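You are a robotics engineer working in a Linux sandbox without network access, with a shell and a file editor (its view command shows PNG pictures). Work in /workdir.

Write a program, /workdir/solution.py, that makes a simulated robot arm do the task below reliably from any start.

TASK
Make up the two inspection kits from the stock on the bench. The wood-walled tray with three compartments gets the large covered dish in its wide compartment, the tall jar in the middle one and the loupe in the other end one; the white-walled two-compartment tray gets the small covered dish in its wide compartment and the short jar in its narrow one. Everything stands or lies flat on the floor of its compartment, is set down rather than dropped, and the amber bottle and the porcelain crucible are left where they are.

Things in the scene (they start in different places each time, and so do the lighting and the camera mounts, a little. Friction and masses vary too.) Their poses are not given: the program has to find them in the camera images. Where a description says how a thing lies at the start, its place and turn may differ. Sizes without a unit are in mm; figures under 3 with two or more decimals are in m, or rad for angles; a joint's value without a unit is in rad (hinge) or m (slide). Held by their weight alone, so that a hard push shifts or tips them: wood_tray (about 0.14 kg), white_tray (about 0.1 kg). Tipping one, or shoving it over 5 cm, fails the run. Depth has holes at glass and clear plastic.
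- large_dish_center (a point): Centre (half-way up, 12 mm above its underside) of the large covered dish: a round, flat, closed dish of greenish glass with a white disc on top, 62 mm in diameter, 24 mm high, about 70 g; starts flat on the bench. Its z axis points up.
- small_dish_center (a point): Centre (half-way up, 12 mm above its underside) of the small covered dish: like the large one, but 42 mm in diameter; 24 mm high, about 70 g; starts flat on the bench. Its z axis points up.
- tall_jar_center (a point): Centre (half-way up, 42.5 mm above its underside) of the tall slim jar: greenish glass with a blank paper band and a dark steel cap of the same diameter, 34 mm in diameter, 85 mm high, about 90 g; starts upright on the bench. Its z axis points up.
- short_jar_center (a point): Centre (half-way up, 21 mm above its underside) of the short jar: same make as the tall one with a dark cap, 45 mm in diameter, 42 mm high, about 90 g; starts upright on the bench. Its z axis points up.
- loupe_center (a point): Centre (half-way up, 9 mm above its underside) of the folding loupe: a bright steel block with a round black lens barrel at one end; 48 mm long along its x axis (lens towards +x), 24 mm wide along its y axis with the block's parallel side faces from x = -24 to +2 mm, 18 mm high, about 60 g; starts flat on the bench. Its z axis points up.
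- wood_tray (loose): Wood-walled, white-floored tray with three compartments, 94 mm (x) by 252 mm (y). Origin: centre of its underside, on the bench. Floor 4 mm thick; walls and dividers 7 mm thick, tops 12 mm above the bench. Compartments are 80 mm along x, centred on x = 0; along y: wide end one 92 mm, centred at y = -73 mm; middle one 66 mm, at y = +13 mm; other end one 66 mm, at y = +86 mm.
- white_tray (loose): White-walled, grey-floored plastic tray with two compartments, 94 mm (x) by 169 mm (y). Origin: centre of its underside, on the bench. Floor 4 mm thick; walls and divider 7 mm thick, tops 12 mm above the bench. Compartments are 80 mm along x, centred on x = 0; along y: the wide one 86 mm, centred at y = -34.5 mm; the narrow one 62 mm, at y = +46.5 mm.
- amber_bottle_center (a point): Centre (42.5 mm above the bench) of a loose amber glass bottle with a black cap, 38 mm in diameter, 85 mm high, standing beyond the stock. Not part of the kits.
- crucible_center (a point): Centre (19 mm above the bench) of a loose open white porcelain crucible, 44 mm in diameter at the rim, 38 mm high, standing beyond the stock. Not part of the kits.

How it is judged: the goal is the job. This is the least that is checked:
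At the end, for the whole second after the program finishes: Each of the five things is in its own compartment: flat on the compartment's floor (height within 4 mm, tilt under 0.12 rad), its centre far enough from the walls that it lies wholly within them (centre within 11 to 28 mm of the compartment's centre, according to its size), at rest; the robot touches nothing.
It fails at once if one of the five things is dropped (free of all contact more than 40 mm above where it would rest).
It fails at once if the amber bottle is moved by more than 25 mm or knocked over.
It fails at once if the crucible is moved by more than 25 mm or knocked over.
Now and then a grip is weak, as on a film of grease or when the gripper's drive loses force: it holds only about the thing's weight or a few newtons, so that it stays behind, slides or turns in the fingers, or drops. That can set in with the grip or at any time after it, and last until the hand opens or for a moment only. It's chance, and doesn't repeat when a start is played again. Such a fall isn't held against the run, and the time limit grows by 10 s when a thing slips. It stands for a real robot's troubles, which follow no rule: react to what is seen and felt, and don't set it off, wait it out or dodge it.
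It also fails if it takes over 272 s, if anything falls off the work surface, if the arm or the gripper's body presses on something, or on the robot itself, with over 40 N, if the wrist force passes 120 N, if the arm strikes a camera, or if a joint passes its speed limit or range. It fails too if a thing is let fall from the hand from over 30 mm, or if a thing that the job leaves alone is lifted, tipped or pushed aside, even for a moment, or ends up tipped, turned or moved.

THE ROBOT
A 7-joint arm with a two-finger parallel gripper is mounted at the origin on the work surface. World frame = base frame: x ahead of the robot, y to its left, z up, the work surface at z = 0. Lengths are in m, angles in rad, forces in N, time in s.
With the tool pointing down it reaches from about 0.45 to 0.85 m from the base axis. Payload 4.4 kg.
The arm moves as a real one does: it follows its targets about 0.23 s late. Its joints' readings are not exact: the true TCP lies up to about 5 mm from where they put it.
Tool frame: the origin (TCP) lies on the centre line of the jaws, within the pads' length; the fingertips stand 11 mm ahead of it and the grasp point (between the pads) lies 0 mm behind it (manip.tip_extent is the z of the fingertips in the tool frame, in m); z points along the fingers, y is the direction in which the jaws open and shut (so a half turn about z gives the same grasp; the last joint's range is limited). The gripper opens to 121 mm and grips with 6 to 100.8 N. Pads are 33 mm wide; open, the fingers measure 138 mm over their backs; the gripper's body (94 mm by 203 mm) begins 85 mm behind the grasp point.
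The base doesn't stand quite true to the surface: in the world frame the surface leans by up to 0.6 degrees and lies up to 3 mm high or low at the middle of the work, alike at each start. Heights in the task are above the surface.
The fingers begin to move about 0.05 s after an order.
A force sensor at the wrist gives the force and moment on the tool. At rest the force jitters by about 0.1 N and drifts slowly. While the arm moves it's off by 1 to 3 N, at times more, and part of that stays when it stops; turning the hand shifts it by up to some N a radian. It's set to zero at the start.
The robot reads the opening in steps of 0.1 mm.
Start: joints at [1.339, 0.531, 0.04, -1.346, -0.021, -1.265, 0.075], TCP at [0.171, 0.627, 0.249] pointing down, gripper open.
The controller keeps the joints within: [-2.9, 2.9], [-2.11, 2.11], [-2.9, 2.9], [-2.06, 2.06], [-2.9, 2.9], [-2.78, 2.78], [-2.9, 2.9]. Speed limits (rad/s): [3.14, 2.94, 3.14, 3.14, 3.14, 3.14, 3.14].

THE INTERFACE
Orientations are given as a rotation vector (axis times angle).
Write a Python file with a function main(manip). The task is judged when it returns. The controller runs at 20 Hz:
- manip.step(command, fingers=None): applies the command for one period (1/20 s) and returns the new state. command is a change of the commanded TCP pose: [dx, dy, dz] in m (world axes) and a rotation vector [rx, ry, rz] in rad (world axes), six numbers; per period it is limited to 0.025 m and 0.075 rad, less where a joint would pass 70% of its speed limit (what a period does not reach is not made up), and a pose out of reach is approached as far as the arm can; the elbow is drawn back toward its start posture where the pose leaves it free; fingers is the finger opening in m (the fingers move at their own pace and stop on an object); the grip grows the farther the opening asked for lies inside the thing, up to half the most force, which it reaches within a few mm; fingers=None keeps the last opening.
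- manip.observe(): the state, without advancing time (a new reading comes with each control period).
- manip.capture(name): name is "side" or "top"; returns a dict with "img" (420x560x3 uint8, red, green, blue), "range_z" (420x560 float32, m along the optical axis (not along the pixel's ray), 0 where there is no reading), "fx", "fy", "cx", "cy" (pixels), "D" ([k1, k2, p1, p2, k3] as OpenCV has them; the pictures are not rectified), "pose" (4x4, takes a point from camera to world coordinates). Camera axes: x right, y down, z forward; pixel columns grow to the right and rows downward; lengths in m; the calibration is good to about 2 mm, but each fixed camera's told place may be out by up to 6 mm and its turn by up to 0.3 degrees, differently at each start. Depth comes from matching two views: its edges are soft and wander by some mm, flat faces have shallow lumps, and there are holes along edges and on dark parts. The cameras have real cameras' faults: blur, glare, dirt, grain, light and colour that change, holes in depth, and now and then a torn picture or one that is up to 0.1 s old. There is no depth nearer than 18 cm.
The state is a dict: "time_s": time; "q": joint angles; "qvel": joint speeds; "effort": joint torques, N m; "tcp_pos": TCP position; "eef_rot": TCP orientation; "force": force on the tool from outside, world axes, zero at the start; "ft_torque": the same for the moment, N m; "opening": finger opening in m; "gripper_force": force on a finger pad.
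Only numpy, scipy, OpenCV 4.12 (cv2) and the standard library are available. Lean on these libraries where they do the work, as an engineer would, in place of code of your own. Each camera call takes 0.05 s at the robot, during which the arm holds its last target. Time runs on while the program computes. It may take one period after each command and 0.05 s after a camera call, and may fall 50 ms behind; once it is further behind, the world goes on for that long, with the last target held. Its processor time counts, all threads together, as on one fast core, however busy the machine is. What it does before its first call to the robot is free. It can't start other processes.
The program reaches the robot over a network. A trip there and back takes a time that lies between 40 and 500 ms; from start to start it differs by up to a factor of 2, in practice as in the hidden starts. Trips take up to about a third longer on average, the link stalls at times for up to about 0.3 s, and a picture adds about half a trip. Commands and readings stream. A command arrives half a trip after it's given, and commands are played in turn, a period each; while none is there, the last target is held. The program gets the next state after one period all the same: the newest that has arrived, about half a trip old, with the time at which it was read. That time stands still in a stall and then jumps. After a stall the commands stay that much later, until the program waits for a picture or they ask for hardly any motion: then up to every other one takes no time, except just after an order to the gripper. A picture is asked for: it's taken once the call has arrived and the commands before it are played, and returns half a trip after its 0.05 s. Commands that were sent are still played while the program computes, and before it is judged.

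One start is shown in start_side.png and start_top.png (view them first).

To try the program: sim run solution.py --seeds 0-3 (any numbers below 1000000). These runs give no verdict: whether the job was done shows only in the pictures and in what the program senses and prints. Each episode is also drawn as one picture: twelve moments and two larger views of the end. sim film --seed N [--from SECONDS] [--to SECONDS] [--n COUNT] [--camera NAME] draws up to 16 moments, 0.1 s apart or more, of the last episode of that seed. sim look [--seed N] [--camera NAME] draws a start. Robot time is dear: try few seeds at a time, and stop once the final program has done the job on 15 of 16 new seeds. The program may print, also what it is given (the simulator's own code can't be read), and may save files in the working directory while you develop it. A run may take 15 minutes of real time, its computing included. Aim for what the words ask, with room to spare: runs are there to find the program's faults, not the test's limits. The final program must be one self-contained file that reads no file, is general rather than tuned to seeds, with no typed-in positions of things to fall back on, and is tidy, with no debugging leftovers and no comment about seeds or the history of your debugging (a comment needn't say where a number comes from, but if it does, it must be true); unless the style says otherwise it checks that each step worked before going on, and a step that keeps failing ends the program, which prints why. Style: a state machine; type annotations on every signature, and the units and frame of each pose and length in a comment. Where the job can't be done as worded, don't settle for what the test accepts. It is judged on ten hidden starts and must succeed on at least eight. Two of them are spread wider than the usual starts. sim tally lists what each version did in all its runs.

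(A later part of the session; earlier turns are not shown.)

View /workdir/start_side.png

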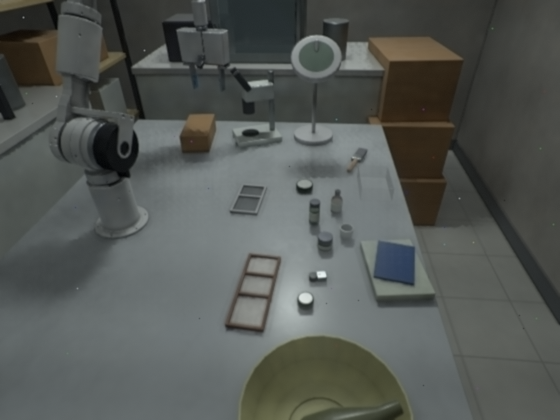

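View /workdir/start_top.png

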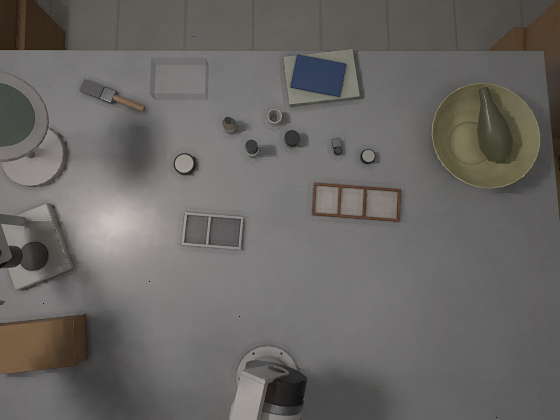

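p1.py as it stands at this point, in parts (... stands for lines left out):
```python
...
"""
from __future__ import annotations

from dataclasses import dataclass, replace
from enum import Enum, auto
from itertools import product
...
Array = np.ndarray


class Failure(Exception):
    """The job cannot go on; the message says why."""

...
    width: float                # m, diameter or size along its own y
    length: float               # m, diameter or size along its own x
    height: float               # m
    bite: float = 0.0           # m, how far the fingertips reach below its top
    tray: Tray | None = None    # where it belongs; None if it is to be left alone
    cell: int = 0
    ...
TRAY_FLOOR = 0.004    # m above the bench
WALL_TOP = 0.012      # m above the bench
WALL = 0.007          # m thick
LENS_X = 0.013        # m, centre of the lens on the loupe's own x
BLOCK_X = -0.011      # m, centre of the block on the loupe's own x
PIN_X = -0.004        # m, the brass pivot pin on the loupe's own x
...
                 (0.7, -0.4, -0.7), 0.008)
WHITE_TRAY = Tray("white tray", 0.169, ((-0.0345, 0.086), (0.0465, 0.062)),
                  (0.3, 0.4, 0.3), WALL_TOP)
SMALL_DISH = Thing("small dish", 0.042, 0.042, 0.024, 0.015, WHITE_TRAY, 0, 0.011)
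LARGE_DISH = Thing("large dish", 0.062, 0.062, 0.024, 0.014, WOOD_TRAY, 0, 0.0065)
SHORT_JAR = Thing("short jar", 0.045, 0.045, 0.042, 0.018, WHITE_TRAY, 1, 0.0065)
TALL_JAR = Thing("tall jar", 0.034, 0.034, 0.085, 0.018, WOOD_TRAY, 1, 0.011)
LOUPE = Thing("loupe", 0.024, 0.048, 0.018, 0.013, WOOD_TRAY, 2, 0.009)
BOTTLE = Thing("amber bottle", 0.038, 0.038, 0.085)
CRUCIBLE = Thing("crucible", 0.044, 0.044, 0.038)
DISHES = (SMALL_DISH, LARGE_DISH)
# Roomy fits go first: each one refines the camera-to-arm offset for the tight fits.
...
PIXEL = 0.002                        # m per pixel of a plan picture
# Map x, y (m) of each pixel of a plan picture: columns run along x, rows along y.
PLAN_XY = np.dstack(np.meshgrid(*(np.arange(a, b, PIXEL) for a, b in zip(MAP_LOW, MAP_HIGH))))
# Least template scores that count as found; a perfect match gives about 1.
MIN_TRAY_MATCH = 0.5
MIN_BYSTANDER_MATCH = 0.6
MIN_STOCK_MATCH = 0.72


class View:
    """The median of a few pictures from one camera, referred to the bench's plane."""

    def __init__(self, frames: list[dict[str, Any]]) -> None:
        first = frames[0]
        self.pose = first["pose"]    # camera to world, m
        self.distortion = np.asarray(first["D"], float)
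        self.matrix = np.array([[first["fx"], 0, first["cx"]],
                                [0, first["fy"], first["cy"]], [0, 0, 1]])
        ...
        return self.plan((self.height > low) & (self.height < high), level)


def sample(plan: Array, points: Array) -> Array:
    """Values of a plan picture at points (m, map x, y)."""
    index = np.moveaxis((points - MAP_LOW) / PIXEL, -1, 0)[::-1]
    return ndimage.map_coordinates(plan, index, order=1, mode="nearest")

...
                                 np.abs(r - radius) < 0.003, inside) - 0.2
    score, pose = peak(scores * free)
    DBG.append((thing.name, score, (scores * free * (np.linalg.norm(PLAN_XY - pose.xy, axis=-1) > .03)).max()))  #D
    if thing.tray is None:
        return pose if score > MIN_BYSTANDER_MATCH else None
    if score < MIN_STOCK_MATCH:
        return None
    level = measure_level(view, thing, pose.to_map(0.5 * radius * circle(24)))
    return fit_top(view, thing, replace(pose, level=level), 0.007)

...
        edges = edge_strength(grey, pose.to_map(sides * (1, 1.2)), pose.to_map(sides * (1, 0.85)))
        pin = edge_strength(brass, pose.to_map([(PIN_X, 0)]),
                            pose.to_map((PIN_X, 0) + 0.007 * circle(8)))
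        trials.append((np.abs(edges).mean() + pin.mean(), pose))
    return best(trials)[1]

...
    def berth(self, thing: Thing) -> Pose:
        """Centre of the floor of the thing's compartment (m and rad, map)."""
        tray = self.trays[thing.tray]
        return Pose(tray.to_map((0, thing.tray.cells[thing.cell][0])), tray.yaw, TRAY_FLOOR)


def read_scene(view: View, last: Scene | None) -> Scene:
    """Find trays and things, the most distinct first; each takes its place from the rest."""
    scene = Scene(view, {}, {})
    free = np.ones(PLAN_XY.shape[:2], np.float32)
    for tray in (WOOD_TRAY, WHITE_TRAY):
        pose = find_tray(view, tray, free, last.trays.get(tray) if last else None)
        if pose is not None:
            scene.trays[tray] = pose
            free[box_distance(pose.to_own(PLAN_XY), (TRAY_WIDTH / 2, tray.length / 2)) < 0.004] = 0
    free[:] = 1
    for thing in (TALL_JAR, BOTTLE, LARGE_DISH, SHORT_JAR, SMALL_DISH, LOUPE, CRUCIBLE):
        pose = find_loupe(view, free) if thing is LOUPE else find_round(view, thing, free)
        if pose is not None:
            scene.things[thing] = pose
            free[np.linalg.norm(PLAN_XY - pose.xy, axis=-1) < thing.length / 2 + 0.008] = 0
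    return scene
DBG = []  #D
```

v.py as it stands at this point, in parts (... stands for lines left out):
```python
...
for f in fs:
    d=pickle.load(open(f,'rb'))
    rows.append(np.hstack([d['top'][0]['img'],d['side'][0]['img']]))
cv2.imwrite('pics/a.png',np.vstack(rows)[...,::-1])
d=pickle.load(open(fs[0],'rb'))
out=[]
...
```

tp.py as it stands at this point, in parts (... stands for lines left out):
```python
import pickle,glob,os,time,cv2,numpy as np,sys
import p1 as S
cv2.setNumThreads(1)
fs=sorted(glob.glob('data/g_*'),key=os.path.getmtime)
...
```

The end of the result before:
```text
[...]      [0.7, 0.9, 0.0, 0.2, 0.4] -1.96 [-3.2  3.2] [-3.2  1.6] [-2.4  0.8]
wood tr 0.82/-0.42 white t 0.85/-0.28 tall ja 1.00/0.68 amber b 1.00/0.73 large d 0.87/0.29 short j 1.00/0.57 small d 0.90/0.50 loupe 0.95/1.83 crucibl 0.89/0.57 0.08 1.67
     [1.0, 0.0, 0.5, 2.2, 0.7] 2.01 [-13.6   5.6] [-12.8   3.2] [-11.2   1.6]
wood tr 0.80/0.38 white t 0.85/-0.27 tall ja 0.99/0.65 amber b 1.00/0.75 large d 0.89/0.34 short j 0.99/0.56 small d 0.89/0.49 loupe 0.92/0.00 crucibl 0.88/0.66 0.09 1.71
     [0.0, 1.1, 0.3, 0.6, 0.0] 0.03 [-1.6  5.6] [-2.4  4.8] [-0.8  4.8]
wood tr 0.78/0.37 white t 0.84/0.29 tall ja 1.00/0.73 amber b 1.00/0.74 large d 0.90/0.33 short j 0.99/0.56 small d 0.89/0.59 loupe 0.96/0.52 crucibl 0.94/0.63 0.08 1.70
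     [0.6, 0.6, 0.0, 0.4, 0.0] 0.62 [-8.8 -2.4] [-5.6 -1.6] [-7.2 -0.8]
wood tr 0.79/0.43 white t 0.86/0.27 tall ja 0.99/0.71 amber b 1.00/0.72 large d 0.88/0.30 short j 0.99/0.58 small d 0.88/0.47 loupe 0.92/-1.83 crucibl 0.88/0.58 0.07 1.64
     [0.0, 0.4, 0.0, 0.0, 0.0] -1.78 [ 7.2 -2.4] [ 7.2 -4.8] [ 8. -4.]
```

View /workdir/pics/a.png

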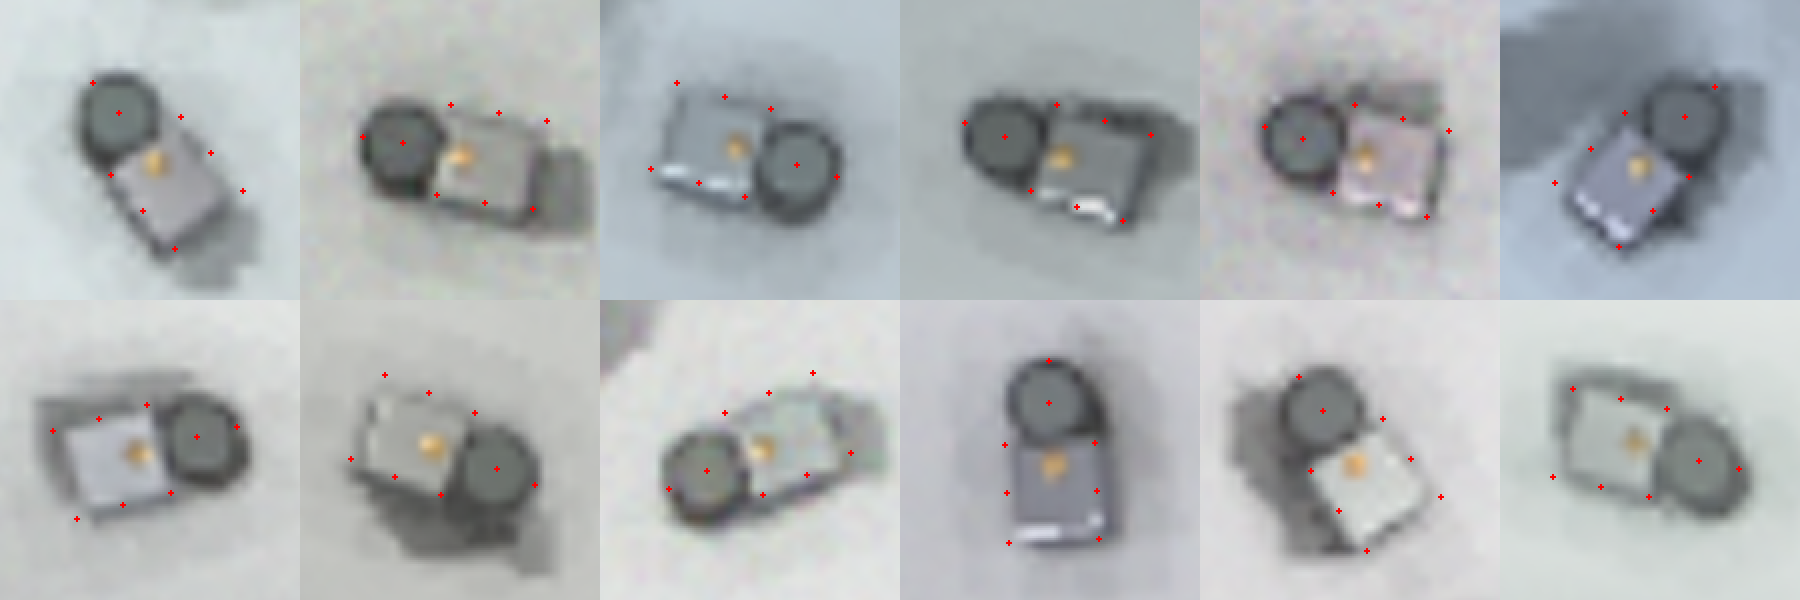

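```bash
cd /workdir; python3 - <<'E'
s=open('p1.py').read()
s=s.replace("LENS_X = 0.013 ","LENS_X = 0.012 ").replace("+ pin.mean()","+ 3 * pin.mean()")
s=s.replace('''# Least template scores that count as found; a perfect match gives about 1.
MIN_TRAY_MATCH = 0.5
MIN_BYSTANDER_MATCH = 0.6
MIN_STOCK_MATCH = 0.72
''','''MIN_TRAY_MATCH = 0.45                # least correlation with its relief that counts as a tray
''')
s=s.replace('''    if thing.tray is None:
        return pose if score > MIN_BYSTANDER_MATCH else None
    if score < MIN_STOCK_MATCH:
        return None
''','''    if score < thing.min_match:
        return None
    if thing.tray is None:
        return pose
''').replace("MIN_STOCK_MATCH","LOUPE.min_match")
s=s.replace("    bite: float","    min_match: float            # least template score (at best about 1) that counts as found\n    bite: float")
for a,b in (("0.042, 0.024, ","0.72, "),("0.062, 0.024, ","0.6, "),("0.045, 0.042, ","0.8, "),("0.034, 0.085, ","0.85, "),("0.048, 0.018, ","0.7, "),("0.038, 0.085",", 0.6"),("0.044, 0.038",", 0.6")):
    assert s.count(a)==1,a; s=s.replace(a,a+b)
open('p1.py','w').write(s)
E
cat > p2.py <<'E'


# ------------------------------------------------------------------ from map to world

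class Estimate:
    """Parameters with a Gaussian uncertainty, refined by linear measurements (Kalman)."""

    def __init__(self, mean: Any, spread: Any) -> None:
        self.mean = np.array(mean, float)
        self.covariance = np.diag(np.square(spread))

    def update(self, row: Array, value: float, noise: float) -> None:
        """Take in that row . parameters = value +- noise (m), unless that is implausible."""
        variance = row @ self.covariance @ row + noise ** 2
        surprise = value - row @ self.mean
        print(f"      update {surprise * 1e3:.1f} sd {variance ** .5 * 1e3:.1f}")  #D
        if surprise ** 2 < 16 * variance:
            gain = self.covariance @ row / variance
            self.mean += gain * surprise
            self.covariance -= variance * np.outer(gain, gain)


class Calibration:
    """Map to world: a sideways offset and the bench's height, both linear over the bench.

    It starts as the mean of the two cameras and is refined by touch and by where things land.
    """

    def __init__(self, scene: Scene, side: View) -> None:
        tray = scene.trays[WHITE_TRAY]
        shifts = [fit_tray(side, WHITE_TRAY, tray, 0.02)[1].xy - tray.xy]
        for dish in DISHES:
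            xy = scene.things[dish].xy
            shifts.append(fit_top(side, dish, Pose(xy), 0.02).xy - xy)
        dx, dy = np.median(shifts, axis=0) / 2
        self.offset = Estimate([dx, 0, 0, dy, 0, 0], [0.005, 0.007, 0.005] * 2)
        slope = (scene.view.bench[:2] + side.bench[:2]) / 2
        self.bench = Estimate([0, *slope], [0.005, 0.005, 0.003])
        self.landings = 0

    @staticmethod
    def _terms(xy: Array) -> Array:
        return np.r_[1, xy[:2] - (MAP_LOW + MAP_HIGH) / 2]

    def to_world(self, point: Array) -> Array:
        """x, y, z (m) from map to world; any further entries pass unchanged."""
        terms = self._terms(point)
        shift = np.r_[self.offset.mean.reshape(2, 3) @ terms, self.bench.mean @ terms]
        return np.r_[point[:3] + shift, point[3:]]

    def touched(self, point: Array) -> None:
        """The bench was felt at this point (m, world)."""
        self.bench.update(self._terms(point), point[2], 0.0005)

    def landed(self, seen: Array, felt: Array) -> None:
        """Learn from a thing carried without slipping.

        Rows are the pick and the place: seen is its grip point (m, map x, y) and level (m),
        felt the hand pose (world). The jaws centre it; along the pads it stays as it was taken.
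        """
        terms = [self._terms(point) for point in seen]
        gaps = felt[:, :3] - seen
        (pad_from, _), (pad_to, jaw_to) = turn(felt[0, YAW]).T, turn(felt[1, YAW]).T
        self.offset.update(np.kron(jaw_to, terms[1]), jaw_to @ gaps[1, :2], 0.001)
        self.offset.update(np.kron(pad_to, terms[1]) - np.kron(pad_from, terms[0]),
                           pad_to @ gaps[1, :2] - pad_from @ gaps[0, :2], 0.0015)
        self.bench.update(terms[1] - terms[0], gaps[1, 2] - gaps[0, 2], 0.0008)
        self.landings += 1
        print("      cal", (self.offset.mean * 1e3).round(1), (self.bench.mean * 1e3).round(1))  #D


# ------------------------------------------------------------------ planning
# A hand pose is [x, y, z, yaw, lean]: the TCP (m, map or world), the heading of the tool's x
# (rad about z) and a tilt about the jaws' axis (rad) that moves the wrist along that heading.

Z, YAW, LEAN = 2, 3, 4
TIP = 0.011               # m, tool z of the fingertips
PAD_HALF = 0.0165         # m, half a finger's width along tool x
FINGER = 0.010            # m, allowance for a finger's thickness along tool y
BODY_START = 0.085        # m from the TCP back to the gripper's body
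BODY_HALF = (0.070, 0.102, 0.070)    # m, tool: half size of a box round the body
WRIST = 0.365             # m from the TCP back to the wrist
WRIST_MOTOR = (0.120, 0.045)         # m: how far it sticks out to the arm's left, and its radius
WRIST_REACH = (0.415, 0.84)          # m from the base axis, with the hand at bench level
TWIST_RANGE = (-1.9, 1.6)            # rad, yaw less the arm's bearing, within the last joint's range
PLAYS = (0.014, 0.011, 0.008, 0.005)  # m, choices of gap between each open finger and the thing
AMPLE = 0.011             # m of clearance that covers an uncalibrated arm's error
RELEASE_PLAY = 0.005      # m, how far each finger opens to let go
# Map z (m) of a carried thing's underside. The low one keeps a fall short, yet lets a sliding
# thing leave the fingers before it could drag a tray; the high one clears everything.
CARRY_LOW, CARRY_HIGH = 0.028, 0.105
TRAVEL_Z = 0.16           # m, world z of the TCP when travelling empty
LOOKOUT = np.array([0.27, 0.39, 0.19, 0.96, 0.0])    # hand pose (world) clear of the top camera


def orientation(hand: Array) -> Rotation:
    """Tool to world (or map) rotation of a hand pose."""
    return Rotation.from_euler("ZYX", [hand[YAW], hand[LEAN], np.pi])


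def at_height(hand: Array, z: float) -> Array:
    """The same hand pose with its TCP at z (m, same frame)."""
    return np.r_[hand[:Z], z, hand[YAW:]]


def bearing(point: Array) -> float:
    """Direction (rad, world) from the base axis to a point (m)."""
    return float(np.arctan2(point[1], point[0]))


def swing_path(start: Array, end: Array) -> Array:
    """Hand poses (world) from start to end along an arc round the base."""
    path = np.linspace(start, end, 16)
    radius = np.linspace(np.hypot(*start[:2]), np.hypot(*end[:2]), len(path))
    angle = np.linspace(bearing(start), bearing(end), len(path))
    path[:, 0], path[:, 1] = radius * np.cos(angle), radius * np.sin(angle)
    return path


def grip_point(thing: Thing, pose: Pose) -> Array:
    """Where a thing is held (m, map x, y): the loupe by its block, the rest on their axis."""
    return pose.to_map((BLOCK_X / 2 if thing is LOUPE else 0.0, 0.0))


def hand_at(thing: Thing, pose: Pose, yaw: float, lean: float) -> Array:
    """The hand pose (map) that holds a thing at this pose (map), given yaw and lean (rad)."""
    lowest_corner = TIP * np.cos(lean) + PAD_HALF * abs(np.sin(lean))    # m below the TCP
    z = pose.level + thing.height - thing.bite + lowest_corner
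    return np.r_[grip_point(thing, pose), z, yaw, lean]


class Obstacles:
    """Points (m, map) on everything that stands on or hangs over the bench, but one thing."""

    def __init__(self, scene: Scene, without: Thing | None) -> None:
        view = scene.view
        known = np.zeros(view.height.shape, np.uint8)
        parts = []
        for thing, pose in scene.things.items():
            view.cover(known, pose.xy, thing.length / 2 + 0.010, pose.level + thing.height)
            if thing is not without:
                rim = circle(28)
                if thing is LOUPE:
                    rim /= np.abs(rim).max(axis=1, keepdims=True)
                parts.append((pose.to_map(rim * (thing.length, thing.width) / 2),
                              pose.level + thing.height))
        for tray, pose in scene.trays.items():
            points, normals = wall_lines(tray)
            parts += [(pose.to_map(points + side * WALL * normals), WALL_TOP) for side in (-0.5, 0.5)]
        # Clutter is taken from depth; wide holes are clear plastic, taken as tall as a jar.
        clear = ndimage.binary_opening(view.plan(view.holes * (known == 0), 0) > 0.5, iterations=5)
        parts.append((PLAN_XY[::3, ::3][clear[::3, ::3]], TALL_JAR.height))
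        clutter = view.points[ndimage.binary_opening((view.height > WALL_TOP + 0.004) & (known == 0))]
        clutter = clutter[clutter[:, 0] > LOOKOUT[0] + 0.16]    # beyond the parked arm
        tops = np.vstack([np.column_stack([xy, np.full(len(xy), z)]) for xy, z in parts]
                         + [clutter[clutter[:, Z] < TRAVEL_Z][::3]])
        self.tops = tops
        self.tall = cKDTree(tops[tops[:, Z] > WALL_TOP, :2])
        self.walls = cKDTree(tops[tops[:, Z] <= WALL_TOP, :2])
        self.overhead = cKDTree(clutter[clutter[:, Z] >= TRAVEL_Z])

    def columns_near(self, xy: Array) -> Array:
        """Points (m, map) up the sides of what a hand at xy (m, map) could meet."""
        distance = np.linalg.norm(self.tops[:, :2] - xy, axis=1)
        tops = self.tops[distance < 0.085 + self.tops[:, Z]]
        sides = np.vstack([tops - (0, 0, drop) for drop in (0, 0.02, 0.04, 0.06)])
        return sides[sides[:, Z] > 0]

    def wrist_clearance(self, hand: Array) -> float:
        """Distance (m) from the wrist motor to overhead clutter; -inf if out of reach."""
        wrist = hand[:3] - orientation(hand).apply((0, 0, WRIST))
        if not WRIST_REACH[0] < np.hypot(*wrist[:2]) < WRIST_REACH[1]:
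            return -np.inf
        left = np.r_[turn(bearing(wrist))[:, 1], 0]
        axis = wrist + np.outer(np.linspace(0, WRIST_MOTOR[0], 5), left)
        return self.overhead.query(axis, distance_upper_bound=0.1)[0].min() - WRIST_MOTOR[1]


def hand_clearance(points: Array, hand: Array, opening: float) -> float:
    """Distance (m) from points (m, map) to the gripper at a hand pose (map) and opening (m).

    Heights are known far better than places, so a gap along the fingers counts threefold.
    """
    stretch = np.array([1, 1, 3])
    local = (points - hand[:3]) @ orientation(hand).as_matrix()
    local[:, 1] = np.abs(local[:, 1])
    finger = ((0, (opening + FINGER) / 2, (TIP - BODY_START) / 2),
              (PAD_HALF, FINGER / 2, (TIP + BODY_START) / 2))
    body = ((0, 0, -BODY_START - BODY_HALF[2]), BODY_HALF)
    return min(box_distance((local - centre) * stretch, half * stretch).min(initial=1.0)
               for centre, half in (finger, body))


@dataclass(frozen=True)
class Hold:
    """One way to have the hand round a thing."""
    hand: Array         # hand pose, map
    play: float         # m between each open finger and the thing
    clearance: float    # m that the hand may be off without touching anything
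    merit: float


@dataclass(frozen=True)
class Move:
    thing: Thing
    start: Pose         # the thing before the move, map
    pick: Hold
    place: Hold
    obstacles: Obstacles


def holds(thing: Thing, poses: list[Pose], lean: float, plays: tuple[float, ...],
          obstacles: Obstacles) -> list[Hold]:
    """For each pose (map) of the thing, its best hold along the thing's own x at this lean (rad)."""
    points = obstacles.columns_near(poses[0].xy)
    found = []
    for pose in poses:
        twist = (pose.yaw - bearing(pose.xy) + np.pi) % (2 * np.pi) - np.pi
        hand = hand_at(thing, pose, bearing(pose.xy) + twist, lean)
    return found
E
python3 - <<'E'
s=open('/workdir/p2.py').read()
s=s[:s.index('def holds(')]+'''def holds(thing: Thing, pose: Pose, lean: float, plays: tuple[float, ...],
          obstacles: Obstacles) -> list[Hold]:
    """The reachable holds on a thing at a pose (map), for one lean (rad) and choice of plays (m)."""
    points = obstacles.columns_near(pose.xy)
    found = []
    for yaw in pose.yaw + np.arange(-3 * np.pi, 3 * np.pi, np.pi if thing is LOUPE else np.pi / 18):
        twist = yaw - bearing(pose.xy)
        if not TWIST_RANGE[0] < twist < TWIST_RANGE[1]:
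            continue
        hand = hand_at(thing, pose, yaw, lean)
        headroom = obstacles.wrist_clearance(hand)
        if headroom < 0:
            continue
        options = []
        for play in plays:
            gap = min(headroom, hand_clearance(points, hand, thing.width + 2 * play), 0.025)
            merit = min(gap, play) + 0.3 * gap - 0.0005 * abs(twist) - 0.008 * abs(lean)
            options.append(Hold(hand, play, min(gap, play), merit))
        found.append(max(options, key=lambda hold: hold.merit))
    return found


def plan_move(scene: Scene, thing: Thing, wanted_turn: float) -> Move | None:
    """The safest pick and place, preferably with the hand turning wanted_turn (rad) between."""
    obstacles = Obstacles(scene, thing)
    start, berth = scene.things[thing], scene.berth(thing)
    ends = [berth, replace(berth, yaw=berth.yaw + np.pi)] if thing is LOUPE else [berth]
    options = []
    for lean in (0.0, 0.08, -0.08, 0.16, -0.16, 0.26, 0.38):
        picks = holds(thing, start, lean, PLAYS, obstacles)
        for end in ends:
            for pick, place in product(picks, holds(thing, end, lean, (RELEASE_PLAY,), obstacles)):
                turned = place.hand[YAW] - pick.hand[YAW]
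                if pick.clearance > 0 and (thing is not LOUPE
                                           or np.cos(start.yaw + turned - end.yaw) > 0):
                    merit = pick.merit + 0.5 * place.merit - 0.001 * abs(abs(turned) - wanted_turn)
                    options.append((merit, pick, place))
    if not options:
        return None
    _, pick, place = max(options, key=lambda option: option[0])
    return Move(thing, start, pick, place, obstacles)


def plan_carry(move: Move) -> Array:
    """Hand poses (map) from over the pick to over the place: low and round obstacles if it can."""
    thing, pick, place = move.thing, move.pick.hand, move.place.hand
    radius = max(np.hypot(thing.width / 2 + FINGER, PAD_HALF), (thing.length - BLOCK_X) / 2)
    grid = PLAN_XY[::4, ::4]
    cells = grid.reshape(-1, 2)
    gap = move.obstacles.tall.query(cells)[0] - radius
    toll = (1 + 60 * np.exp(-gap / 0.010)
            + 2 * (move.obstacles.walls.query(cells)[0] < thing.length / 2 + 0.01)
            + 100 * np.maximum(WRIST_REACH[0] + 0.03 - np.hypot(*cells.T), 0))
    a, b = cKDTree(cells).query_pairs(2.3 * 4 * PIXEL, output_type="ndarray").T
    costs = np.linalg.norm(cells[a] - cells[b], axis=1) * (toll[a] + toll[b])
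    first, last = (np.linalg.norm(cells - hand[:2], axis=1).argmin() for hand in (pick, place))
    graph = sparse.csr_matrix((costs, (a, b)), shape=(len(cells), len(cells)))
    onward = dijkstra(graph, directed=False, indices=last, return_predecessors=True)[1]
    chain = [first]
    while chain[-1] != last:
        chain.append(onward[chain[-1]])
    smooth = ndimage.gaussian_filter1d(cells[chain], 1.5, axis=0, mode="nearest")
    route = np.vstack([pick[:2], smooth[1:-1], place[:2]])
    level = CARRY_LOW
    if move.obstacles.tall.query(route)[0].min() - radius < 0.006:
        route, level = swing_path(pick, place)[:, :2], CARRY_HIGH
    progress = np.minimum(np.linspace(0, 1.3, len(route)), 1)    # the turn is over before arrival
    path = pick + np.outer(progress, place - pick)
    path[:, :2], path[:, Z] = route, place[Z] - TRAY_FLOOR + level
    return path


def plan_touch(scene: Scene) -> Array:
    """A bare spot of bench (m, map x, y) near the loupe, whose grip leaves the least height."""
    cells = PLAN_XY[::4, ::4].reshape(-1, 2)
    obstacles = Obstacles(scene, None)
    bare = np.minimum(obstacles.tall.query(cells)[0], obstacles.walls.query(cells)[0]) > 0.055
    cells = cells[bare & (np.abs(np.hypot(*cells.T) - 0.6) < 0.12) & (np.abs(cells[:, 1]) < 0.25)]
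    if not len(cells):
        raise Failure("there is no bare spot at which to feel for the bench")
    return cells[np.linalg.norm(cells - scene.things[LOUPE].xy, axis=1).argmin()]


# ------------------------------------------------------------------ moving

PERIOD = 0.05             # s per command
TRAVEL_SPEED = 0.35       # m/s
APPROACH_SPEED = 0.12     # m/s, up and down beside things
CARRY_SPEED = 0.12        # m/s
LOWER_SPEED = 0.012       # m/s, towards a contact that is not yet due
FEEL_SPEED = 0.0016       # m/s; the arm is stiff and stops about a second after a touch
TURN_SPEED = 1.0          # rad/s
TOUCH_FORCE = 3.0         # N
BUMP_FORCE = 12.0         # N
SQUEEZE = 0.003           # m that the ordered opening lies inside a held thing


class Setback(Exception):
    """A step did not work, but may if tried afresh; the message says what was noticed."""


class Arm:
    """Smooth, force-watched motion through hand poses (world)."""

    def __init__(self, manip: Any) -> None:
        self.manip = manip
        self.state = manip.observe()
        self.target = self.hand()    # the hand pose last ordered, world
        self.fingers = float(self.state["opening"])    # m, the opening last ordered

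    def hand(self) -> Array:
        """The measured hand pose (world)."""
        position = self.state["tcp_pos"]
        yaw, lean, _ = Rotation.from_rotvec(self.state["eef_rot"]).as_euler("ZYX")
        return np.r_[position, np.unwrap([bearing(position), yaw])[1], lean]

    def step(self, hand: Array) -> None:
        """Order a hand pose (world) for one period."""
        twist = (orientation(hand) * orientation(self.target).inv()).as_rotvec()
        self.state = self.manip.step(np.r_[hand[:3] - self.target[:3], twist], self.fingers)
        self.target = hand
        LOG.append((hand, self.fingers, self.state))  #D

    def wait(self, seconds: float, until: Callable[[], bool] = lambda: False) -> bool:
        """Hold still for that long (s) or until the condition holds; returns whether it did."""
        for _ in range(round(seconds / PERIOD)):
            self.step(self.target)
            if until():
                return True
        return False

    def follow(self, *legs: tuple[Array, float],
               until: Callable[[], bool] = lambda: False) -> bool:
        """Move through legs of (hand poses (world), speed (m/s)), blending their corners.

        Stops early, and returns True, if the condition comes to hold.
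        """
        poses, times = [self.target], [0.0]
        for path, speed in legs:
            for hand in np.atleast_2d(path):
                change = hand - poses[-1]
                times.append(times[-1] + max(np.linalg.norm(change[:3]) / speed,
                                             np.linalg.norm(change[3:]) / TURN_SPEED, 1e-6))
                poses.append(hand)
        window = np.hanning(11)
        ticks = np.arange(-3 * PERIOD, times[-1] + 6 * PERIOD, PERIOD)
        course = np.column_stack([np.interp(ticks, times, axis) for axis in np.transpose(poses)])
        rest = self.state["force"]
        for hand in ndimage.convolve1d(course, window / window.sum(), axis=0, mode="nearest"):
            self.step(hand)
            if until():
                return True
            if np.linalg.norm(self.state["force"]) > np.linalg.norm(rest) + BUMP_FORCE:
                self.give_way()
                raise Setback("the hand met something")
        return False

    def give_way(self) -> None:
        """Take back the motion ordered beyond where the hand was stopped."""
        for hand in np.linspace(self.target, self.hand(), 5)[1:]:
            self.step(hand)
        self.wait(1.0)

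    def settle(self) -> None:
        """Wait for the hand to reach its target, making up what the controller cut short."""
        def error() -> Array:    # m and rad, world
            twist = orientation(self.target) * Rotation.from_rotvec(self.state["eef_rot"]).inv()
            return np.r_[self.target[:3] - self.state["tcp_pos"], twist.as_rotvec()]

        def arrived() -> bool:
            return np.linalg.norm(error()[:3]) < 0.0018 and np.linalg.norm(error()[3:]) < 0.01

        for _ in range(3):
            if self.wait(2.2, arrived):
                return
            share = error() / 20
            print("      resync", error().round(4), self.state["q"].round(2))  #D
            for _ in range(20):
                self.state = self.manip.step(share)
        raise Setback("the arm does not reach its target")

    def lower_to_contact(self, expected: float, doubt: float) -> Array:
        """Go down to a contact due at TCP height expected +- doubt (m, world z).

        Returns the hand pose (world) at the contact, where the hand is left resting lightly.
        """
        def touching() -> bool:
            return self.state["force"][Z] > rest + TOUCH_FORCE

        rest = self.state["force"][Z]
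        if not self.follow((at_height(self.target, min(expected + doubt, self.target[Z])), LOWER_SPEED),
                           (at_height(self.target, expected - doubt - 0.006), FEEL_SPEED),
                           until=touching) and not self.wait(1.0, touching):
            raise Setback("nothing was felt under the hand")
        contact = self.hand()
        self.step(at_height(self.target, contact[Z] - SAG))
        return contact

    def move_fingers(self, opening: float) -> None:
        """Order the fingers gently to an opening (m)."""
        for self.fingers in np.linspace(self.fingers, opening,
                                        2 + int(abs(opening - self.fingers) / 0.002))[1:]:
            self.step(self.target)

    def travel(self, end: Array, opening: float) -> None:
        """Go up, across with the fingers set to an opening (m), and down to a hand pose (world)."""
        if self.target[Z] < TRAVEL_Z - 0.03:
            self.follow((at_height(self.target, TRAVEL_Z - 0.03), APPROACH_SPEED))
        self.fingers = opening
        start, over = (at_height(hand, max(hand[Z], TRAVEL_Z)) for hand in (self.target, end))
        self.follow((swing_path(start, over), TRAVEL_SPEED), (end, APPROACH_SPEED))

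    def look(self, camera: str, count: int) -> View:
        view = View([self.manip.capture(camera) for _ in range(count)])
        self.state = self.manip.observe()
        return view


# ------------------------------------------------------------------ the job

TIME_LIMIT = 272.0        # s
MOVE_TIME = 24.0          # s needed for one more move
MAX_TRIES = 4             # for any one step or thing
HOVER_Z = 0.115           # m, world z of the TCP with the fingertips just above everything
FIRM_GRIP = 8.0           # N on a pad


class State(Enum):
    SURVEY = auto()
    FEEL_BENCH = auto()
    CHOOSE = auto()
    APPROACH = auto()
    GRIP = auto()
    CARRY = auto()
    SET_DOWN = auto()
    RELEASE = auto()
    INSPECT = auto()
    RECOVER = auto()
    DONE = auto()


class Job:
    """The state machine: each state is the method of its name, and returns the next state."""

    scene: Scene
    calibration: Calibration
    move: Move

    def __init__(self, manip: Any) -> None:
        self.arm = Arm(manip)
        self.tries: Counter[str] = Counter()
        self.bench_felt = False
        self.held_width: float | None = None    # m, the opening with the thing in the hand
        self.felt: list[Array] = []             # hand poses (world) at this move's pick and place

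    def run(self) -> None:
        state = State.SURVEY
        while state is not State.DONE:
            try:
                MARK.append((len(LOG), state.name))  #D
                state = getattr(self, state.name.lower())()
            except Setback as setback:
                self.report(f"{state.name}: {setback}")
                self.count_try(f"{state.name} ({setback})")
                state = State.RECOVER

    def report(self, text: str) -> None:
        print(f"[{self.arm.state['time_s']:5.1f} s] {text}")

    def count_try(self, what: str) -> None:
        self.tries[what] += 1
        if self.tries[what] > MAX_TRIES:
            raise Failure(f"{what} keeps failing")

    def misplacement(self, thing: Thing) -> float:
        """Distance (m) of a thing from its compartment's centre; inf if it is not seen."""
        pose = self.scene.things.get(thing)
        return float(np.linalg.norm(pose.xy - self.scene.berth(thing).xy)) if pose else np.inf

    def hand_empty(self) -> bool:
        return self.held_width is None or self.arm.state["opening"] < self.arm.fingers + 0.0003

    def survey(self) -> State:
        """Find everything, and compare the two cameras."""
        self.scene = read_scene(self.arm.look("top", 3), None)
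        SCENES.append(self.scene)  #D
        missing = [part.name for part in (WOOD_TRAY, WHITE_TRAY, *STOCK)
                   if part not in self.scene.trays and part not in self.scene.things]
        if missing:
            self.report("not found: " + ", ".join(missing))
            self.count_try("finding the trays and the stock")
            return State.SURVEY
        self.calibration = Calibration(self.scene, self.arm.look("side", 3))
        drawn_in = self.arm.target.copy()    # towards the base, away from the clutter by the start
        drawn_in[:2] *= np.hypot(*LOOKOUT[:2]) / np.hypot(*drawn_in[:2])
        self.arm.follow((drawn_in, TRAVEL_SPEED))
        return State.FEEL_BENCH

    def feel_bench(self) -> State:
        """Touch the bench with the fingertips to learn its height."""
        doubt = 0.009    # m
        xy = plan_touch(self.scene)
        touch = self.calibration.to_world(np.r_[xy, TIP, bearing(xy), 0])
        self.arm.travel(at_height(touch, touch[Z] + doubt + 0.003), 0.010)
        self.arm.settle()
        contact = self.arm.lower_to_contact(touch[Z], doubt)
        self.calibration.touched(contact[:3] - (0, 0, TIP))
        self.bench_felt = True
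        return State.CHOOSE

    def choose(self) -> State:
        """Plan the next move: the first with ample room round its thing, or else the roomiest."""
        to_do = [thing for thing in STOCK if self.misplacement(thing) > thing.tolerance]
        if not to_do:
            self.report("both kits are made up; mm off centre: " + ", ".join(
                f"{thing.name} {1000 * self.misplacement(thing):.1f}" for thing in STOCK))
            return State.DONE
        names = ", ".join(thing.name for thing in to_do)
        if self.arm.state["time_s"] > TIME_LIMIT - MOVE_TIME:
            raise Failure(f"no time is left for: {names}")
        # A quarter turn in the first move shows the camera-to-arm offset along both axes.
        wanted_turn = 0.0 if self.calibration.landings else np.pi / 2
        moves = []
        for thing in to_do:
            move = plan_move(self.scene, thing, wanted_turn) if thing in self.scene.things else None
            if move:
                moves.append(move)
                if move.pick.clearance >= AMPLE:
                    break
        if not moves:
            raise Setback(f"not seen upright, or no room to grip: {names}")
        self.move = max(moves, key=lambda move: move.pick.clearance)
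        self.count_try(f"placing the {self.move.thing.name}")
        self.report(f"moving the {self.move.thing.name}")
        print("     ", *[(h.hand.round(3).tolist(), h.play, round(float(h.clearance), 4)) for h in (self.move.pick, self.move.place)])  #D
        return State.APPROACH

    def approach(self) -> State:
        """Bring the open fingers down round the thing."""
        pick = self.calibration.to_world(self.move.pick.hand)
        self.arm.travel(at_height(pick, HOVER_Z), self.move.thing.width + 2 * self.move.pick.play)
        self.arm.settle()
        self.arm.follow((at_height(pick, pick[Z] + 0.02), APPROACH_SPEED),
                        (at_height(pick, pick[Z] - SAG), APPROACH_SPEED / 3))
        self.arm.settle()
        return State.GRIP

    def grip(self) -> State:
        """Close the fingers, and check that they press on something of the right width."""
        arm, thing = self.arm, self.move.thing
        arm.move_fingers(thing.width - SQUEEZE)
        arm.wait(1.8, lambda: arm.state["gripper_force"] > FIRM_GRIP)
        arm.wait(0.3)
        print("      grip", arm.state["opening"], round(arm.state["gripper_force"], 1), arm.state["force"].round(1))  #D
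        if arm.state["gripper_force"] < FIRM_GRIP or arm.state["opening"] > thing.width + 0.007:
            raise Setback(f"no sound grip on the {thing.name}")
        self.held_width = arm.state["opening"]
        self.felt = [arm.hand()]
        return State.CARRY

    def carry(self) -> State:
        """Lift the thing and take it over its compartment, checking that it stays in the hand."""
        arm = self.arm
        path = np.array([self.calibration.to_world(hand) for hand in plan_carry(self.move)])
        print("      carry z", path[0, Z].round(3), len(path))  #D
        for leg in ((path[0], CARRY_SPEED / 2), (path, CARRY_SPEED)):
            arm.follow(leg, until=self.hand_empty)
            arm.settle()
            if self.hand_empty():
                raise Setback(f"the {self.move.thing.name} slipped out of the fingers")
        return State.SET_DOWN

    def set_down(self) -> State:
        """Lower the thing until the tray's floor is felt to carry it."""
        expected = self.calibration.to_world(self.move.place.hand)[Z]
        contact = self.arm.lower_to_contact(expected, 0.003)
        print("      contact", round((contact[Z] - expected) * 1e3, 1), self.arm.state["opening"], round(self.arm.state["gripper_force"], 1), self.arm.state["q"].round(2))  #D
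        if abs(contact[Z] - expected) < 0.004:
            self.felt.append(contact)
        else:
            self.report(f"the {self.move.thing.name} touched down at an unexpected height")
        return State.RELEASE

    def release(self) -> State:
        """Open the fingers a little, and check that they have let go."""
        arm = self.arm
        arm.wait(0.4)
        arm.move_fingers(max(arm.state["opening"], self.move.thing.width) + 2 * RELEASE_PLAY)
        self.held_width = None
        if not arm.wait(3.0, lambda: arm.state["opening"] > arm.fingers - 0.003):
            raise Setback("the fingers do not open")
        return State.INSPECT

    def inspect(self) -> State:
        """Stand aside and see where everything is now."""
        self.arm.travel(LOOKOUT, self.arm.fingers)
        self.arm.wait(0.2)
        self.scene = read_scene(self.arm.look("top", 3), self.scene)
        SCENES.append(self.scene)  #D
        print("     ", " ".join("%s %.2f/%.2f" % (n[:7], a, b) for n, a, b in DBG[-9:]))  #D
        felt, self.felt = self.felt, []
        if len(felt) == 2 and self.misplacement(self.move.thing) < 0.02:
            thing = self.move.thing
            print("      off", (1e3 * self.scene.berth(thing).to_own(self.scene.things[thing].xy)).round(1), round(self.scene.things[thing].level * 1e3, 1))  #D
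            seen = [np.r_[grip_point(thing, self.move.start), self.move.start.level],
                    np.r_[grip_point(thing, self.scene.things[thing]), TRAY_FLOOR]]
            self.calibration.landed(np.array(seen), np.array(felt))
        return State.CHOOSE if self.bench_felt else State.FEEL_BENCH

    def recover(self) -> State:
        """Put down whatever is still held, then start afresh from a new look."""
        self.felt = []
        if not self.hand_empty():
            floor = self.calibration.to_world(self.move.place.hand)[Z]
            self.arm.lower_to_contact(floor, WALL_TOP - TRAY_FLOOR + 0.002)
        gripping = self.bench_felt and self.arm.fingers < self.move.thing.width
        return State.RELEASE if gripping else State.INSPECT


def main(manip: Any) -> None:
    cv2.setNumThreads(1)
    try:
        Job(manip).run()
    except Failure as failure:
        print(f"Giving up: {failure}")
    finally:  #D
        import pickle  #D
        n = "data/r_%d.pkl" % (abs(SCENES[0].view.pose[0, 3]) * 1e7)  #D
        pickle.dump((LOG, MARK, FRAMES), open(n, "wb"))  #D
        print(n, "moved", [(t.name, round(float(np.linalg.norm(d1[t].xy - d0[t].xy)) * 1e3, 1)) for d0, d1 in ((SCENES[0].things, SCENES[-1].things), (SCENES[0].trays, SCENES[-1].trays)) for t in d0 if t in d1 and t not in STOCK])  #D
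LOG, MARK, SCENES, FRAMES = [], [], [], []  #D
'''
s=s.replace('''SQUEEZE =''','''SAG = 0.0006              # m by which the resting TCP stays above its target
SQUEEZE =''')
s=s.replace('''        self.held_width: float | None = None    # m, the opening with the thing in the hand
        self.felt: list[Array] = []             # hand''','''        self.closed = False            # whether the fingers have been closed on a thing
        self.felt: list[Array] = []    # hand''')
s=s.replace("self.held_width is None or","not self.closed or").replace('''        self.held_width = arm.state["opening"]\n''','').replace('''        arm.move_fingers(thing.width - SQUEEZE)
''','''        arm.move_fingers(thing.width - SQUEEZE)
        self.closed = True
''').replace('''        self.held_width = None
''','').replace('''do not open")
''','''do not open")
        self.closed = False
''')
s=s.replace('''        self.felt = []
        if not self.hand_empty():''','''        lifted, self.felt = len(self.felt) == 1, []
        if lifted and not self.hand_empty():''').replace('''        gripping = self.bench_felt and self.arm.fingers < self.move.thing.width
''','').replace("if gripping else","if self.closed else")
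open('/workdir/p2.py','w').write(s)

s=open('/workdir/p1.py').read()
s=s.replace("from dataclasses","from collections import Counter\nfrom dataclasses")
s=s.replace("        first = frames[0]\n","        first = frames[0]\n        FRAMES.append(frames)  #D\n")
s=s.replace('''

def sample(''','''
    def cover(self, mask: Array, xy: Array, radius: float, top: float) -> None:
        """Mark in a camera-sized mask a cylinder standing at xy and reaching to top (m, map)."""
        base = self.bench @ np.r_[xy, 1]
        ends = np.array([[*xy, base, 1], [*xy, base + top, 1]]) @ np.linalg.inv(self.pose)[:3].T
        pixels = np.rint((ends / ends[:, 2:]) @ self.matrix[:2].T).astype(int).tolist()
        cv2.line(mask, *pixels, 1, round(2 * radius * self.matrix[0, 0] / ends[1, 2]))


def sample(''')
s=s.replace('''        pose = find_tray(view, tray, free, last.trays.get(tray) if last else None)
''','''        before = last.trays[tray] if last else None
        pose = find_tray(view, tray, free, before)
        if pose is None and last:
            raise Setback(f"the {tray.name} is no longer seen")
''')
s=s.replace('''            scene.things[thing] = pose
''','''            scene.things[thing] = replace(pose, level=scene.support(thing, pose))
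''')
s=s.replace('''tray.yaw, TRAY_FLOOR)
''','''tray.yaw, TRAY_FLOOR)

    def support(self, thing: Thing, pose: Pose) -> float:
        """Map z (m) of a thing's underside: the bench, a tray's floor, or as measured on a wall."""
        for tray, frame in self.trays.items():
            xy = frame.to_own(pose.xy)
            if any(box_distance(xy - (0, centre), (TRAY_WIDTH / 2 - WALL, size / 2))
                   < -thing.length / 2 for centre, size in tray.cells):
                return TRAY_FLOOR
            if box_distance(xy, (TRAY_WIDTH / 2, tray.length / 2)) < thing.length / 2:
                return pose.level
        return 0.0
''')
p2=open('/workdir/p2.py').read()
sb='''class Setback(Exception):
    """A step did not work, but may if tried afresh; the message says what was noticed."""


'''
s=s.replace("class Failure",sb+"class Failure")
open('/workdir/dev.py','w').write(s+p2.replace(sb,''))
E
rm p1.py p2.py; sed -i 's/import p1 as S/import dev as S/' tp.py
cat > tq.py <<'E'
import pickle,glob,os,time,cv2,numpy as np
import dev as S
cv2.setNumThreads(1)
T=[]
for fn in sorted(glob.glob('data/g_*'),key=os.path.getmtime):
    d=pickle.load(open(fn,'rb'));sc=S.read_scene(S.View(d['top'][:3]),None)
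    im=sc.view.plan(sc.view.colour,.01).astype(np.uint8)[...,::-1].copy();px=lambda p:np.rint((p-S.MAP_LOW)/S.PIXEL).astype(np.int32)
    cv2.circle(im,px(S.plan_touch(sc)).tolist(),4,(255,0,255),-1);o=[]
    for p in S.Obstacles(sc,None).tops: cv2.circle(im,px(p[:2]).tolist(),0,(0,255,255))
    for t in S.STOCK:
        t0=time.time();m=S.plan_move(sc,t,np.pi/2*(t is S.SMALL_DISH));t1=time.time();p=S.plan_carry(m);t2=time.time()
        o.append('%.0f/%.0f l%.2f z%.0f'%(m.pick.clearance*1e3,m.place.clearance*1e3,m.pick.hand[4],p[0,2]*1e3))
        cv2.polylines(im,[px(p[:,:2])],False,(0,160,0))
        for h in (m.pick,m.place):
            for sg in(-1,1):
                w=t.width/2+h.play;cv2.polylines(im,[px(S.Pose(h.hand[:2],h.hand[3]).to_map([(-.0165,sg*w),(.0165,sg*w),(.0165,sg*(w+.01)),(-.0165,sg*(w+.01))]))],True,(0,0,255))
        sc.things[t]=sc.berth(t)
    print(' | '.join(o),round(t1-t0,2),round(t2-t1,2));T.append(im.transpose(1,0,2)[::-1,::-1])
cv2.imwrite('pics/a.png',np.vstack([np.hstack(T[k:k+3]) for k in (0,3,6,9)]))
E
python3 tq.py
```

View /workdir/pics/a.png

```text
14/5 l0.00 z48 | 14/5 l0.00 z44 | 14/5 l0.00 z49 | 14/5 l0.00 z63 | 14/5 l0.00 z106 0.06 0.03
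14/5 l0.00 z48 | 14/5 l0.00 z44 | 14/5 l0.00 z49 | 14/5 l0.00 z63 | 14/5 l0.00 z106 0.07 0.03
14/5 l0.00 z48 | 14/5 l0.08 z45 | 14/5 l0.00 z49 | 14/5 l0.00 z63 | 14/5 l0.08 z107 0.06 0.03
14/5 l0.00 z48 | 14/5 l0.00 z44 | 14/5 l0.00 z49 | 14/5 l0.08 z64 | 14/5 l0.00 z106 0.09 0.03
14/5 l0.00 z48 | 14/5 l0.00 z44 | 14/5 l0.00 z49 | 14/5 l0.00 z63 | 14/5 l0.00 z106 0.06 0.03
14/5 l0.00 z48 | 14/5 l0.08 z45 | 14/5 l-0.16 z51 | 14/5 l0.00 z63 | 14/5 l0.00 z106 0.08 0.03
14/5 l0.00 z48 | 14/5 l0.00 z44 | 14/5 l0.00 z49 | 14/5 l0.08 z64 | 14/5 l0.00 z106 0.07 0.03
14/5 l0.00 z48 | 14/5 l0.00 z44 | 14/5 l0.00 z49 | 14/5 l0.00 z63 | 14/5 l0.00 z106 0.08 0.03
14/5 l0.00 z48 | 14/5 l0.00 z44 | 14/5 l0.00 z49 | 14/5 l0.00 z63 | 14/5 l0.00 z106 0.07 0.03
14/5 l0.00 z48 | 14/5 l-0.08 z45 | 14/5 l0.00 z49 | 14/5 l0.00 z63 | 14/5 l0.00 z106 0.08 0.03
14/5 l0.00 z48 | 14/5 l0.00 z44 | 14/5 l0.00 z49 | 14/5 l0.00 z63 | 14/5 l0.00 z106 0.07 0.03
14/5 l0.00 z48 | 14/5 l0.00 z44 | 14/5 l0.00 z49 | 14/5 l0.08 z64 | 14/5 l0.00 z106 0.07 0.03
```

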